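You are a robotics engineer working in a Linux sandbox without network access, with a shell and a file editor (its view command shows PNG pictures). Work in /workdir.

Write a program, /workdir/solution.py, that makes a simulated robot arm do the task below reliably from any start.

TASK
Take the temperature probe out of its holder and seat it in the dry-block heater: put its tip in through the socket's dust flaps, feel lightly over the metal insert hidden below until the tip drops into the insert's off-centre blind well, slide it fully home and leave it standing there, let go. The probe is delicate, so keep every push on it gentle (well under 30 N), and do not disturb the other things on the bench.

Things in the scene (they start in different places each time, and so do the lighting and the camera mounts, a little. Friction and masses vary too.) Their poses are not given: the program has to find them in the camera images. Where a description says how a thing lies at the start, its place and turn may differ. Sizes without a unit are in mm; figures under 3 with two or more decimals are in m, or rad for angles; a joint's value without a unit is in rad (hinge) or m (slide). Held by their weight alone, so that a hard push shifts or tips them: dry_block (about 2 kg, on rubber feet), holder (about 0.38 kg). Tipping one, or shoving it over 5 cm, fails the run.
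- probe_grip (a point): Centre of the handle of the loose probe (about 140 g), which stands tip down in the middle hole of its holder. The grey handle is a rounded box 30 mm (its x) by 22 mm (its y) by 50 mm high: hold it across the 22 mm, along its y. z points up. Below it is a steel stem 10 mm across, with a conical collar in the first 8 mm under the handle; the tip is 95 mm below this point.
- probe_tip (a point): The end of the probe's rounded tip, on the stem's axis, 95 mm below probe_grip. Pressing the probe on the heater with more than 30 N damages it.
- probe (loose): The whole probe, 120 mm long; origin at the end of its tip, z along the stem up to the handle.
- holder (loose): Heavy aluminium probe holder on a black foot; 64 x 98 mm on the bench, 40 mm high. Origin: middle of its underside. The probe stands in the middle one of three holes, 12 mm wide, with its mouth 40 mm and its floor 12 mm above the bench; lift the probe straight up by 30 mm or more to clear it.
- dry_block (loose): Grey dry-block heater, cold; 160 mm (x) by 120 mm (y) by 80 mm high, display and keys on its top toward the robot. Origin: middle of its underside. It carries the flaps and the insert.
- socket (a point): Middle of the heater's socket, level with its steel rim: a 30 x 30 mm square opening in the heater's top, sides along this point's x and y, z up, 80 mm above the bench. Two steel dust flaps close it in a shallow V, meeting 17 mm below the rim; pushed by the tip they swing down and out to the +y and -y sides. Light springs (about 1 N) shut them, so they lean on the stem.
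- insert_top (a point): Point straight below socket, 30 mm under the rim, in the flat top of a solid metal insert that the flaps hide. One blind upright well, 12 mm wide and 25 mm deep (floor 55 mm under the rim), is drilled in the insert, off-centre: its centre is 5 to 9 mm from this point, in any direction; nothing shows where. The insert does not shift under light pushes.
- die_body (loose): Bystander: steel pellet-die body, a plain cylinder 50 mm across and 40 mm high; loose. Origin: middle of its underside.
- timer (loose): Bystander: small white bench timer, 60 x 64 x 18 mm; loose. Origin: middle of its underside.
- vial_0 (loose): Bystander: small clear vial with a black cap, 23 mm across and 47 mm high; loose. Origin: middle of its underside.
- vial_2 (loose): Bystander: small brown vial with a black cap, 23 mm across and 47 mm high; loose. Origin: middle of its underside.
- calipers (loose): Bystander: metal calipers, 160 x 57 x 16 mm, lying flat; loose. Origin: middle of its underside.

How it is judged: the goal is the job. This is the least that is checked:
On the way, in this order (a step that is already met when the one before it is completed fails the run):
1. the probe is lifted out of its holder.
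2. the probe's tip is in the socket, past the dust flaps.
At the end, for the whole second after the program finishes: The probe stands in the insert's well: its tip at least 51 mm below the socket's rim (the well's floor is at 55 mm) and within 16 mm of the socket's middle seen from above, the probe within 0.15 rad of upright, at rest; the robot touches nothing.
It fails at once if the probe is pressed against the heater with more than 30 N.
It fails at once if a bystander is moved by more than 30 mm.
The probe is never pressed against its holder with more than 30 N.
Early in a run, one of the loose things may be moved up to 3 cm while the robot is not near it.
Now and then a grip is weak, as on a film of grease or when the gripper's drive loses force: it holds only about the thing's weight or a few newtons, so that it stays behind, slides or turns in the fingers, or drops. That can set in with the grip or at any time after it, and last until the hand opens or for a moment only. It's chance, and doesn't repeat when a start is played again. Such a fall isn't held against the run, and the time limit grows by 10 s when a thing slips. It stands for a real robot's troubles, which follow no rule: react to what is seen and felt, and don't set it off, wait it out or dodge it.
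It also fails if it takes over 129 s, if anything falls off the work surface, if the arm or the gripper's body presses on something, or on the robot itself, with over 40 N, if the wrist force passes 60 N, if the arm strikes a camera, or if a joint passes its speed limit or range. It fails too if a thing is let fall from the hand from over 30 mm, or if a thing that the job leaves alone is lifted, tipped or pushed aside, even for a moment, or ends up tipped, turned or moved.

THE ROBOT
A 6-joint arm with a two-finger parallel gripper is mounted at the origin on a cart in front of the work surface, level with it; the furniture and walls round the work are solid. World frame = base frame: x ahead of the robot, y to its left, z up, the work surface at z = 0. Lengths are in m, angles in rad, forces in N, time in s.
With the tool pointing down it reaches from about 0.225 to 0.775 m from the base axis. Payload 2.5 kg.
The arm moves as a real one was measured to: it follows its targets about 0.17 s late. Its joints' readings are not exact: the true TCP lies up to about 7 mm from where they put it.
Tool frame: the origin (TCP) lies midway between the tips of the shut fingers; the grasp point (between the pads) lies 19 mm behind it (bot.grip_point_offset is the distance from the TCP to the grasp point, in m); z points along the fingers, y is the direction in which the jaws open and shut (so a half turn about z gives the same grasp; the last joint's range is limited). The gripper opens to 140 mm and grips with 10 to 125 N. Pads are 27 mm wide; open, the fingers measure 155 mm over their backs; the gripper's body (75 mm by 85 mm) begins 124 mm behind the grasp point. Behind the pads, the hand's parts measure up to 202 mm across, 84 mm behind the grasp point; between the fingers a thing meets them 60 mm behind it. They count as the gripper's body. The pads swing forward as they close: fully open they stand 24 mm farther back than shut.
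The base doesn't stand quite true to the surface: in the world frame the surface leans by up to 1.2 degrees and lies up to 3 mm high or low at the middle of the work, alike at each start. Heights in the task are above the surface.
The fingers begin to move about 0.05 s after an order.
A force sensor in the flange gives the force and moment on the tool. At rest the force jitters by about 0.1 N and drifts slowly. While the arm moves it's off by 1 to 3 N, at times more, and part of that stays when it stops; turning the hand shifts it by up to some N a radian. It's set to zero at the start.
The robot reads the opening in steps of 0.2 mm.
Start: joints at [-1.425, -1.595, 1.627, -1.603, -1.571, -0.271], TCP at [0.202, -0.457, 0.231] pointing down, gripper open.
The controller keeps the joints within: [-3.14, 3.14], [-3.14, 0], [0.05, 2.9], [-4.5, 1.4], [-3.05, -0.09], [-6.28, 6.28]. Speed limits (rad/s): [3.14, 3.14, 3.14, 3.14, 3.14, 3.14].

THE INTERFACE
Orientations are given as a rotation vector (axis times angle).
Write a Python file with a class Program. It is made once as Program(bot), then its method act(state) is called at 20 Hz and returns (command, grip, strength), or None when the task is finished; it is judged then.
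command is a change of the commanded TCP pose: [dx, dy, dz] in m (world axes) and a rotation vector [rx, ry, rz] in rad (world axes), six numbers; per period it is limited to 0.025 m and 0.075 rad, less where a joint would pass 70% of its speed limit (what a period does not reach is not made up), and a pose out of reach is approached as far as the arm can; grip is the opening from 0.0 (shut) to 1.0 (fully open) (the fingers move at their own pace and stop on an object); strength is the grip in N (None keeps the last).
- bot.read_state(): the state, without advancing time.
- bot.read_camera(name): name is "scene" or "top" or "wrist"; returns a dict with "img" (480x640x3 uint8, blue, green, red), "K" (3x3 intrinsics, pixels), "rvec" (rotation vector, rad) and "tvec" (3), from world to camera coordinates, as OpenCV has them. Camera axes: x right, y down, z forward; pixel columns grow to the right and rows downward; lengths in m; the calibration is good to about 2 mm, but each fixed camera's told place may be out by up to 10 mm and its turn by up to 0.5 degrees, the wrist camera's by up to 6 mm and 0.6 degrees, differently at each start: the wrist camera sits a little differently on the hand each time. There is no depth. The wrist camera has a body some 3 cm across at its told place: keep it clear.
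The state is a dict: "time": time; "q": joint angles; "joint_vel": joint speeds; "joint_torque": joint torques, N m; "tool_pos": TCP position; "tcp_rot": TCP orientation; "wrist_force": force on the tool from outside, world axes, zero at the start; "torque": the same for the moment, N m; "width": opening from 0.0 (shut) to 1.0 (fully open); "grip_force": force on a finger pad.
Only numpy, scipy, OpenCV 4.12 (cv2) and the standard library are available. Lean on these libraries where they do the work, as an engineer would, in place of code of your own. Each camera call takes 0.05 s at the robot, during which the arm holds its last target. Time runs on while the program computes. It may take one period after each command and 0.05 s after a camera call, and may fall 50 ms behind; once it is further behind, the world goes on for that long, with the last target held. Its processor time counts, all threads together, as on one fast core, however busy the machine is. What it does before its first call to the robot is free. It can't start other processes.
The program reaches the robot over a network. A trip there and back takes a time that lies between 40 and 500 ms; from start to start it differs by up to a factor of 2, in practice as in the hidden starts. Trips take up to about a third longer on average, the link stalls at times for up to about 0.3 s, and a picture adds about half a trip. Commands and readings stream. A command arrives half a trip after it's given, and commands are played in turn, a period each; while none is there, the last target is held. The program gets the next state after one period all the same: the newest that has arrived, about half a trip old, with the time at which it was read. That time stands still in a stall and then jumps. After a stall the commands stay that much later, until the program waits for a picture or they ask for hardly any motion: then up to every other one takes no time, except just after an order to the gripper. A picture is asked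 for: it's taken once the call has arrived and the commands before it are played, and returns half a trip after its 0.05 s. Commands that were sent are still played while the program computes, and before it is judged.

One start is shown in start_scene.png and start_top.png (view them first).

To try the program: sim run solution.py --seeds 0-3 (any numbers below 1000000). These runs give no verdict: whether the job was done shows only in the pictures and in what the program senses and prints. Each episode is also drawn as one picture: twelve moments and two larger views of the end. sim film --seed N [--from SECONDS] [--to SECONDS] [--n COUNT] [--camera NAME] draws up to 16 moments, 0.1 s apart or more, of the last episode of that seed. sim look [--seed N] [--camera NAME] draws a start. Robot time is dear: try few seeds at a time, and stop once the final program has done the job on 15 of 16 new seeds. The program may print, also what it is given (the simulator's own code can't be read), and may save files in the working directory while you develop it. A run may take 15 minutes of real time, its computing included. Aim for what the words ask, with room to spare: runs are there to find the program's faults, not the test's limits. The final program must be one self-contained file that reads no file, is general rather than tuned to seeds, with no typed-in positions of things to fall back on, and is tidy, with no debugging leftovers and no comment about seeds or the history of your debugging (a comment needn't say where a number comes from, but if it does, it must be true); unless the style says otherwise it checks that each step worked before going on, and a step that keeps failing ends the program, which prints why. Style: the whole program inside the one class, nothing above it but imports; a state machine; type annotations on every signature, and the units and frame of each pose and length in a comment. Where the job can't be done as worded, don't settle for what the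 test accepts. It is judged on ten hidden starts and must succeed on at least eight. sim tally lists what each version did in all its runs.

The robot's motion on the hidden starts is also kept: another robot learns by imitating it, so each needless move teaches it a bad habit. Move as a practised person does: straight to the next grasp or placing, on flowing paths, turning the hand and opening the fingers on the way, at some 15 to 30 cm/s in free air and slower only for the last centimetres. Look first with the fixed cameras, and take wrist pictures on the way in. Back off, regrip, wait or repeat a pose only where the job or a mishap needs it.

View /workdir/start_scene.png

View /workdir/start_top.png

```bash
cd /workdir; ls -la; sim --help; sim run --help; sim look --help; sim film --help; nproc; python3 -V
```

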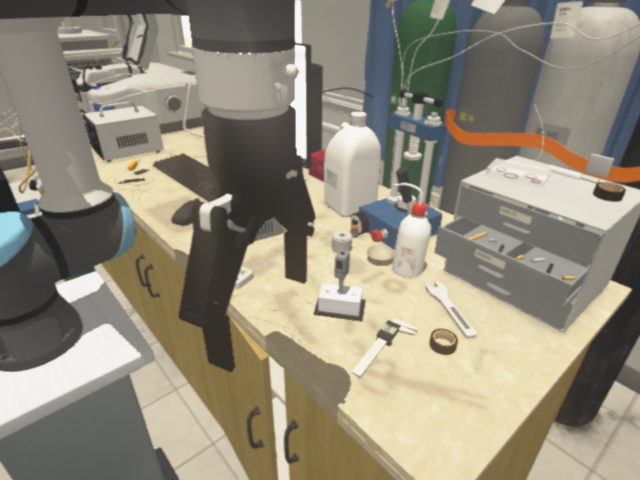

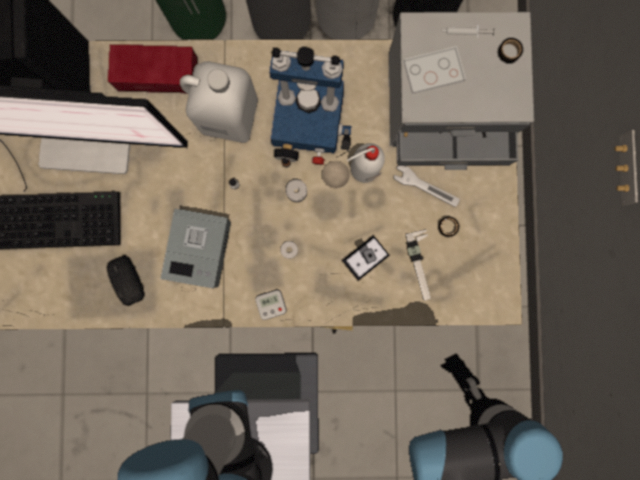

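```text
total 752
drwxr-xr-x  3 agent agent   4096 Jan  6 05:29 .
drwxr-xr-x 23 root  root    4096 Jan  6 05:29 ..
drwxr-xr-x  2 agent agent   4096 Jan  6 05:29 pics
-rw-r--r--  1 agent agent 353938 Jan  1  1970 start_scene.png
-rw-r--r--  1 agent agent 398624 Jan  1  1970 start_top.png
usage: sim [-h] {run,look,film,tally} ...

positional arguments:
  {run,look,film,tally}

options:
  -h, --help            show this help message and exit
usage: sim run [-h] [--seeds SEEDS] [--film] program

positional arguments:
  program

options:
  -h, --help     show this help message and exit
  --seeds SEEDS
  --film
usage: sim look [-h] [--seed SEED] [--camera CAMERA]

options:
  -h, --help       show this help message and exit
  --seed SEED
  --camera CAMERA
usage: sim film [-h] [--seed SEED] [--from START] [--to STOP] [--n N]
                [--camera CAMERA]

options:
  -h, --help       show this help message and exit
  --seed SEED
  --from START
  --to STOP
  --n N
  --camera CAMERA
4
Python 3.13.15
```

```bash
cd /workdir; for s in 0 1 2 3 4 5; do sim look --seed $s --camera top; done; sim look --seed 0 --camera wrist; sim look --seed 0; ls pics; python3 -c "import cv2,scipy,numpy;print(cv2.__version__,scipy.__version__,numpy.__version__)"; pip list 2>/dev/null
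```

```text
picture: /workdir/pics/look_1.png
picture: /workdir/pics/look_2.png
picture: /workdir/pics/look_3.png
picture: /workdir/pics/look_4.png
picture: /workdir/pics/look_5.png
picture: /workdir/pics/look_6.png
picture: /workdir/pics/look_7.png
picture: /workdir/pics/look_8.png
look_1.png
look_2.png
look_3.png
look_4.png
look_5.png
look_6.png
look_7.png
look_8.png
4.12.0 1.16.1 2.3.5
```

```bash
cd /workdir; python3 -c "
import cv2,numpy as np
ims=[cv2.imread(f'pics/look_{i}.png') for i in range(1,9)]
print([i.shape for i in ims])
cv2.imwrite('m.png',np.vstack([np.hstack(ims[0:3]),np.hstack(ims[3:6])]))
cv2.imwrite('m2.png',np.hstack(ims[6:8]))"
```

View /workdir/m.png

View /workdir/m2.png

```text
[(480, 640, 3), (480, 640, 3), (480, 640, 3), (480, 640, 3), (480, 640, 3), (480, 640, 3), (480, 640, 3), (480, 640, 3)]
```

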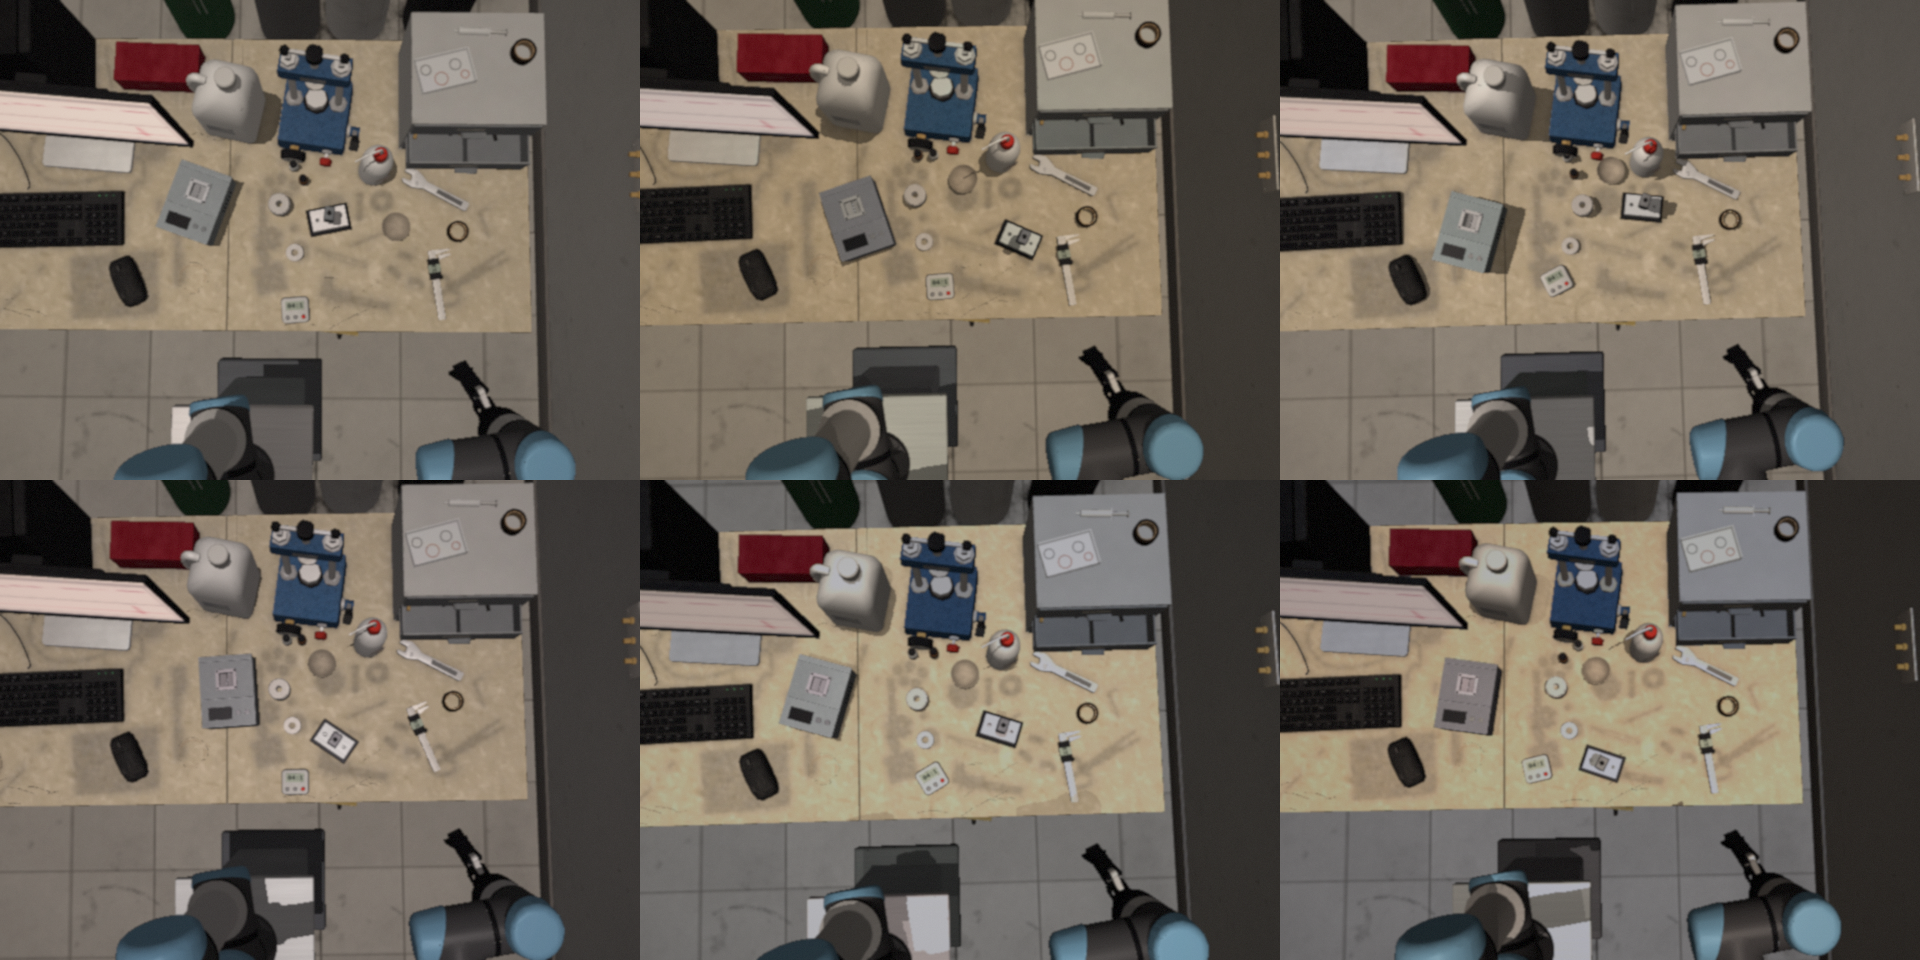

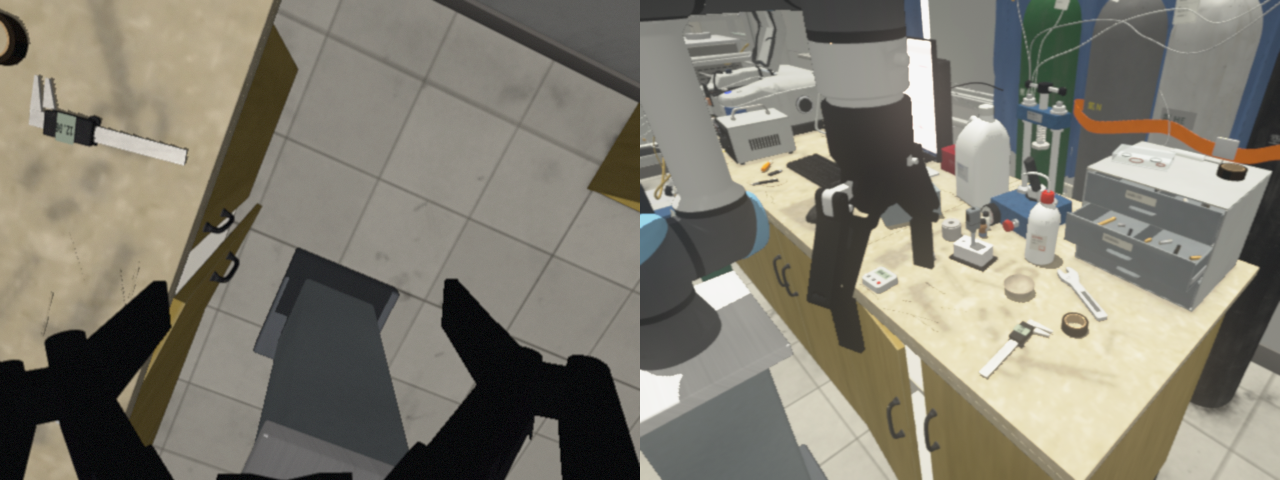

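```bash
cd /workdir; mkdir -p data; cat > cap.py <<'E'
import numpy as np, pickle, glob
class Program:
    def __init__(s,bot):
        s.bot=bot
    def act(s,st):
        d={c:s.bot.read_camera(c) for c in ("top","scene","wrist")}
        d['st']=st
        n=len(glob.glob('/workdir/data/s_*'))
        import hashlib
        pickle.dump(d,open(f'/workdir/data/s_{hashlib.md5(d["top"]["img"].tobytes()).hexdigest()[:6]}.pkl','wb'))
        np.set_printoptions(precision=4,suppress=True)
        print(st, s.bot.grip_point_offset, s.bot.read_state()['time'])
        for c in ("top","scene","wrist"): print(c,d[c]['K'].ravel(),d[c]['rvec'],d[c]['tvec'])
        return None
E
time sim run cap.py --seeds 0-3; ls data; sim tally
```

```text
seed 0: ran (3.69 s)
  peaks (forces smoothed over 0.04 s; joint_speed as a share of its limit): {'wrist_N': 0.04, 'joint_speed': 0.0}
  printed:
    {'time': 0.0, 'q': array([-1.4253, -1.5945,  1.6272, -1.6035, -1.5708, -0.2713]), 'joint_vel': array([ 0.0008, -0.0005, -0.0015, -0.0005, -0.0017, -0.0002]), 'joint_torque': array([  0.2598, -23.1636, -23.6493,  -2.62  ,   0.007 ,   0.0087]), 'tool_pos': array([ 0.2024, -0.4572,  0.2312]), 'tcp_rot': array([-2.633 ,  1.7138,  0.    ]), 'wrist_force': array([0., 0., 0.]), 'torque': array([-0.0001, -0.0007,  0.0004]), 'grip_force': 0.0, 'width': 1.0003499999999999} 0.0188 2.1167
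    top [604.5169   0.     324.8377   0.     604.5169 229.6504   0.       0.
       1.    ] [ 2.184  -2.1833  0.1051] [-0.1843  0.5564  1.3569]
    scene [415.2584   0.     320.9394   0.     415.2584 238.621    0.       0.
       1.    ] [ 1.9981 -0.7962  0.4104] [-0.5287  0.1925  0.7775]
    wrist [414.5692   0.     326.3324   0.     414.5692 235.831    0.       0.
       1.    ] [-0.6345  3.0011  0.3749] [-0.012   0.452   0.5844]
seed 1: ran (3.28 s)
  peaks (forces smoothed over 0.04 s; joint_speed as a share of its limit): {'wrist_N': 0.04, 'joint_speed': 0.0}
  printed:
    {'time': 0.0, 'q': array([-1.4253, -1.5945,  1.6272, -1.6035, -1.5708, -0.2713]), 'joint_vel': array([-0.0004,  0.0004, -0.0012,  0.0001,  0.0017,  0.0014]), 'joint_torque': array([  0.2645, -23.192 , -23.6385,  -2.6167,   0.0309,   0.0202]), 'tool_pos': array([ 0.2024, -0.4572,  0.2312]), 'tcp_rot': array([ 2.633 , -1.7138,  0.    ]), 'wrist_force': array([0., 0., 0.]), 'torque': array([0.0083, 0.0055, 0.0031]), 'grip_force': 0.0, 'width': 1.0003499999999999} 0.0188 1.775
    top [604.5169   0.     324.8377   0.     604.5169 229.6504   0.       0.
       1.    ] [ 2.1765 -2.2177  0.0814] [-0.1872  0.5213  1.3622]
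    scene [415.2584   0.     320.9394   0.     415.2584 238.621    0.       0.
       1.    ] [ 2.0056 -0.776   0.4374] [-0.5417  0.1946  0.7478]
    wrist [414.5692   0.     326.3324   0.     414.5692 235.831    0.       0.
       1.    ] [-0.6345  3.0011  0.3749] [-0.012   0.452   0.5844]
seed 2: ran (3.02 s)
  peaks (forces smoothed over 0.04 s; joint_speed as a share of its limit): {'wrist_N': 0.04, 'joint_speed': 0.0}
  printed:
    {'time': 0.0, 'q': array([-1.4253, -1.5945,  1.6272, -1.6035, -1.5708, -0.2713]), 'joint_vel': array([-0.0006, -0.0007,  0.0014,  0.0008,  0.0008, -0.0015]), 'joint_torque': array([  0.2599, -23.2111, -23.6501,  -2.6204,   0.0089,  -0.0156]), 'tool_pos': array([ 0.2024, -0.4572,  0.2312]), 'tcp_rot': array([-2.633 ,  1.7138,  0.    ]), 'wrist_force': array([0., 0., 0.]), 'torque': array([-0.0001,  0.0012,  0.0009]), 'grip_force': 0.0, 'width': 1.0003499999999999} 0.0188 1.5333
    top [604.5169   0.     324.8377   0.     604.5169 229.6504   0.       0.
       1.    ] [ 2.1482 -2.2133  0.097 ] [-0.1792  0.5477  1.3854]
    scene [415.2584   0.     320.9394   0.     415.2584 238.621    0.       0.
       1.    ] [ 2.0189 -0.7718  0.4361] [-0.5349  0.173   0.778 ]
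    wrist [414.5692   0.     326.3324   0.     414.5692 235.831    0.       0.
       1.    ] [-0.6345  3.0011  0.3749] [-0.012   0.452   0.5844]
seed 3: ran (3.53 s)
  peaks (forces smoothed over 0.04 s; joint_speed as a share of its limit): {'wrist_N': 0.04, 'joint_speed': 0.0}
  printed:
    {'time': 0.0, 'q': array([-1.4253, -1.5945,  1.6272, -1.6035, -1.5708, -0.2713]), 'joint_vel': array([-0.0009,  0.0009,  0.0005,  0.0012, -0.0006, -0.0011]), 'joint_torque': array([  0.2417, -23.2432, -23.655 ,  -2.5961,   0.0192,  -0.0031]), 'tool_pos': array([ 0.2024, -0.4572,  0.2312]), 'tcp_rot': array([-2.633 ,  1.7138, -0.    ]), 'wrist_force': array([0., 0., 0.]), 'torque': array([-0.0065,  0.001 ,  0.005 ]), 'grip_force': 0.0, 'width': 1.0003499999999999} 0.0188 2.0
    top [604.5169   0.     324.8377   0.     604.5169 229.6504   0.       0.
       1.    ] [ 2.1781 -2.2044  0.085 ] [-0.1942  0.5369  1.3861]
    scene [415.2584   0.     320.9394   0.     415.2584 238.621    0.       0.
       1.    ] [ 2.0297 -0.72    0.4422] [-0.5277  0.1718  0.7742]
    wrist [414.5692   0.     326.3324   0.     414.5692 235.831    0.       0.
       1.    ] [-0.6345  3.0011  0.3749] [-0.012   0.452   0.5844]
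4 run
s_0cf3cd.pkl
s_b702d9.pkl
s_e26b12.pkl
s_eaed40.pkl
version 1, cap.py: 4 runs, on seeds 0-3; peak wrist force 0 N, highest fall 0 mm, largest shift of a thing to be left alone 0 mm
The program as it stands hasn't run.

real	0m7.197s
user	0m0.019s
sys	0m0.005s
```

```bash
cd /workdir; cat > a.py <<'E'
import pickle,glob,cv2,numpy as np
from scipy.spatial.transform import Rotation as R
np.set_printoptions(precision=4,suppress=True)
out=[]
for f in sorted(glob.glob('data/s_*')):
    d=pickle.load(open(f,'rb'));st=d['st']
    Rt=R.from_rotvec(st['tcp_rot']).as_matrix()
    for c in ('top','scene','wrist'):
        Rc=R.from_rotvec(d[c]['rvec']).as_matrix();C=-Rc.T@d[c]['tvec'];print(c,C,Rc[2],d[c].keys())
    print(Rt,'\n',Rt.T@(C-st['tool_pos']),'\n',Rt.T@Rc.T)
    out.append(cv2.resize(d['top']['img'][140:330,140:460],None,fx=3,fy=3,interpolation=cv2.INTER_CUBIC))
cv2.imwrite('m.png',np.vstack([np.hstack(out[:2]),np.hstack(out[2:])]))
E
python3 a.py
```

View /workdir/m.png

```text
top [ 0.4344 -0.1775  1.3936] [ 0.0604 -0.0141 -0.9981] dict_keys(['img', 'K', 'rvec', 'tvec'])
scene [ 0.038  -0.761   0.5566] [ 0.5756  0.6302 -0.5211] dict_keys(['img', 'K', 'rvec', 'tvec'])
wrist [ 0.2246 -0.537   0.4552] [-0.0996  0.225  -0.9693] dict_keys(['img', 'K', 'rvec', 'tvec'])
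[[ 0.4048 -0.9144 -0.    ]
 [-0.9144 -0.4048 -0.    ]
 [ 0.      0.     -1.    ]] 
 [ 0.0819  0.012  -0.224 ] 
 [[-0.0001 -0.9693 -0.2461]
 [ 1.     -0.0001  0.    ]
 [-0.     -0.2461  0.9693]]
top [ 0.439  -0.1868  1.4211] [ 0.068  -0.0098 -0.9976] dict_keys(['img', 'K', 'rvec', 'tvec'])
scene [ 0.025 -0.765  0.567] [ 0.5598  0.6426 -0.5231] dict_keys(['img', 'K', 'rvec', 'tvec'])
wrist [ 0.2246 -0.537   0.4552] [-0.0996  0.225  -0.9693] dict_keys(['img', 'K', 'rvec', 'tvec'])
[[ 0.4048 -0.9144  0.    ]
 [-0.9144 -0.4048 -0.    ]
 [ 0.     -0.     -1.    ]] 
 [ 0.0819  0.012  -0.224 ] 
 [[-0.0001 -0.9693 -0.246 ]
 [ 1.     -0.0001  0.    ]
 [-0.0001 -0.246   0.9693]]
top [ 0.4396 -0.1682  1.4012] [ 0.0846 -0.0115 -0.9963] dict_keys(['img', 'K', 'rvec', 'tvec'])
scene [ 0.0201 -0.7806  0.558 ] [ 0.5664  0.6356 -0.5246] dict_keys(['img', 'K', 'rvec', 'tvec'])
wrist [ 0.2246 -0.537   0.4552] [-0.0996  0.225  -0.9693] dict_keys(['img', 'K', 'rvec', 'tvec'])
[[ 0.4048 -0.9144 -0.    ]
 [-0.9144 -0.4048  0.    ]
 [-0.      0.     -1.    ]] 
 [ 0.0819  0.012  -0.224 ] 
 [[-0.0001 -0.9693 -0.246 ]
 [ 1.     -0.0001  0.    ]
 [-0.     -0.246   0.9693]]
top [ 0.4242 -0.1866  1.4271] [ 0.0837 -0.0063 -0.9965] dict_keys(['img', 'K', 'rvec', 'tvec'])
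scene [ 0.0142 -0.7776  0.5626] [ 0.5704  0.6273 -0.5302] dict_keys(['img', 'K', 'rvec', 'tvec'])
wrist [ 0.2246 -0.537   0.4552] [-0.0996  0.225  -0.9693] dict_keys(['img', 'K', 'rvec', 'tvec'])
[[ 0.4048 -0.9144 -0.    ]
 [-0.9144 -0.4048  0.    ]
 [-0.      0.     -1.    ]] 
 [ 0.0819  0.012  -0.224 ] 
 [[-0.0001 -0.9693 -0.246 ]
 [ 1.     -0.0001  0.    ]
 [-0.     -0.246   0.9693]]
```

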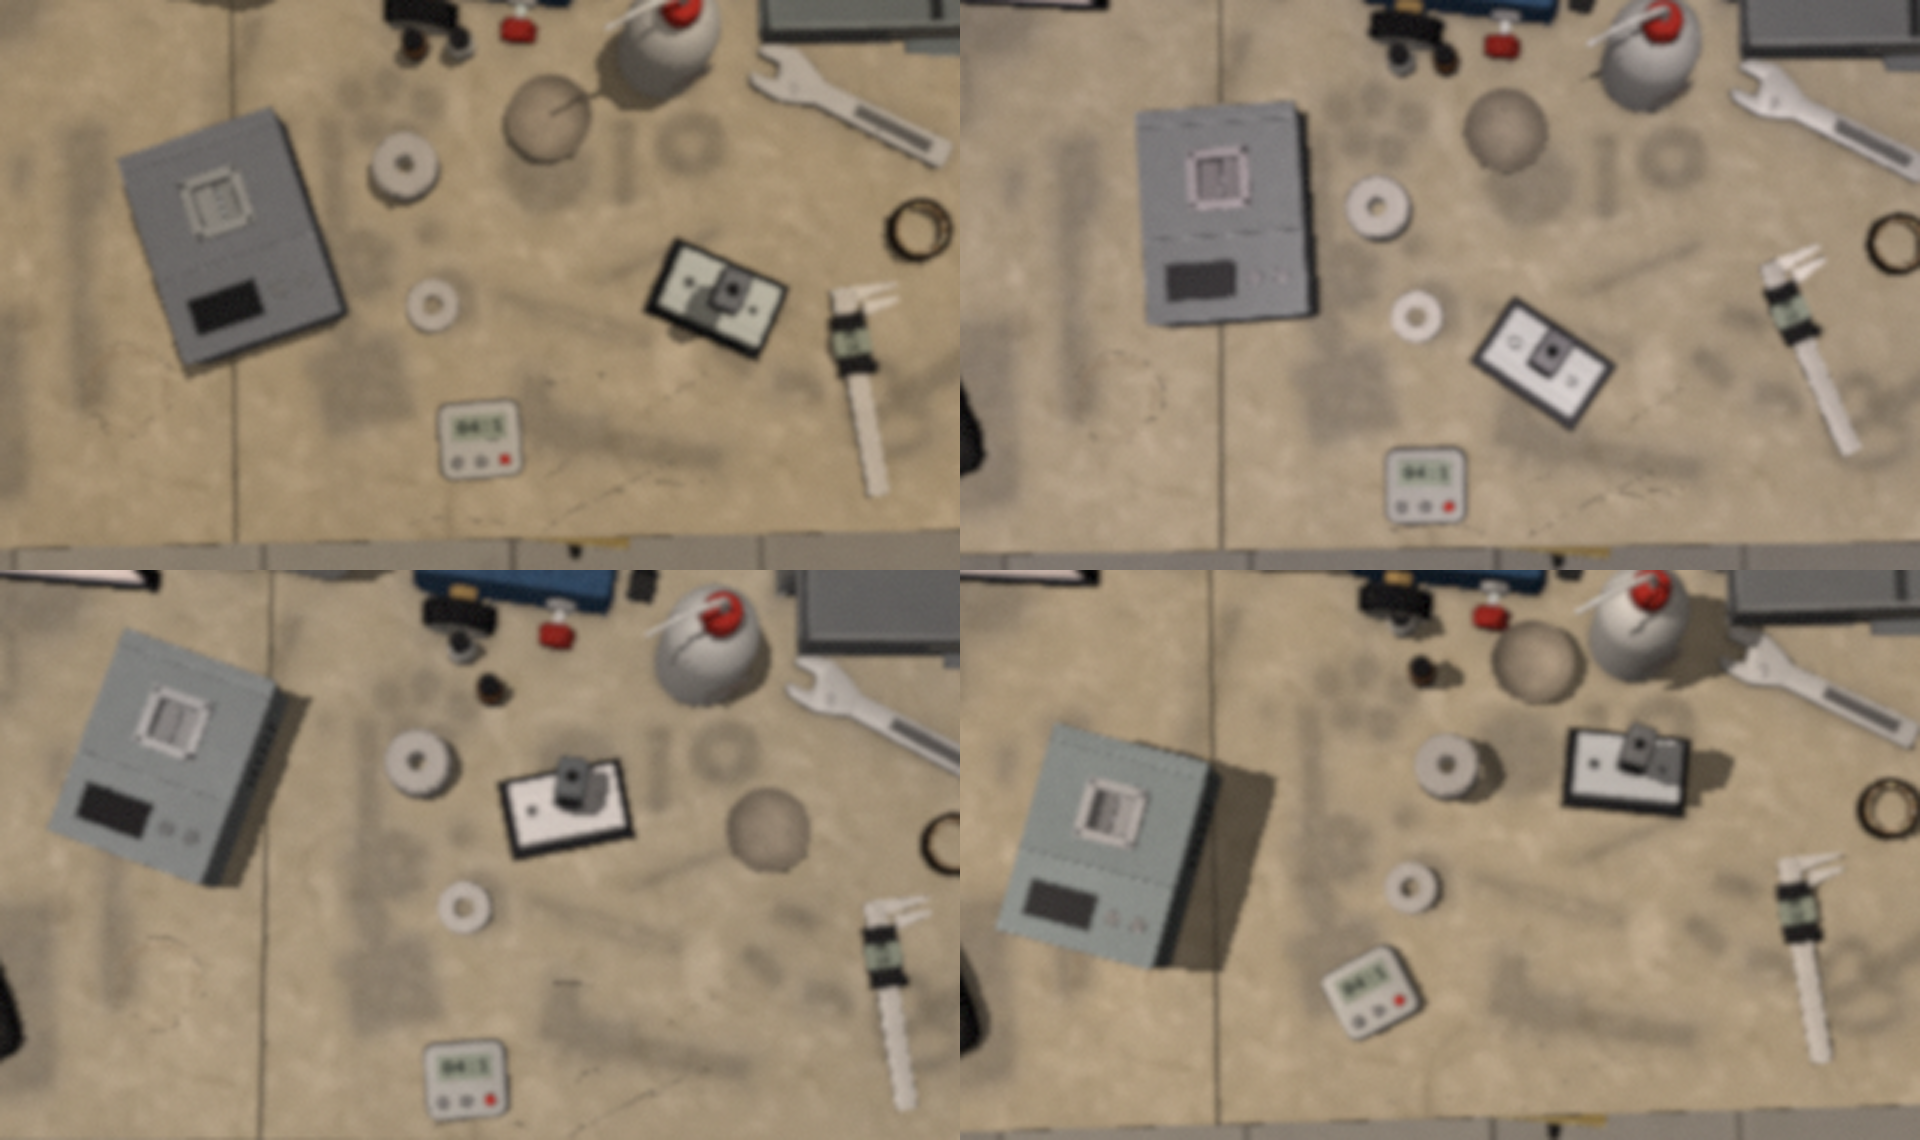

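```bash
cd /workdir; cat > a.py <<'E'
import pickle,glob,cv2,numpy as np
from scipy.spatial.transform import Rotation as R
np.set_printoptions(precision=4,suppress=True)
def rect(v,c,z,res,n,yaw=0):
    Rc=R.from_rotvec(v['rvec']).as_matrix()
    ex=np.array([np.cos(yaw),np.sin(yaw),0]);ey=np.array([-np.sin(yaw),np.cos(yaw),0])
    o=np.array([c[0],c[1],z])+ex*res*(n-1)/2+ey*res*(n-1)/2
    H=v['K']@np.c_[Rc@(-ey*res),Rc@(-ex*res),Rc@o+v['tvec']]
    return cv2.warpPerspective(v['img'],H,(n,n),flags=cv2.INTER_CUBIC|cv2.WARP_INVERSE_MAP)
if __name__=='__main__':
  out=[]
  for f in sorted(glob.glob('data/s_*')):
    d=pickle.load(open(f,'rb'))
    out.append(rect(d['top'],(0.5,-0.1),0.08,0.001,800)[150:650])
  cv2.imwrite('m.png',np.vstack([np.hstack(out[:2]),np.hstack(out[2:])]))
E
python3 a.py
```

View /workdir/m.png

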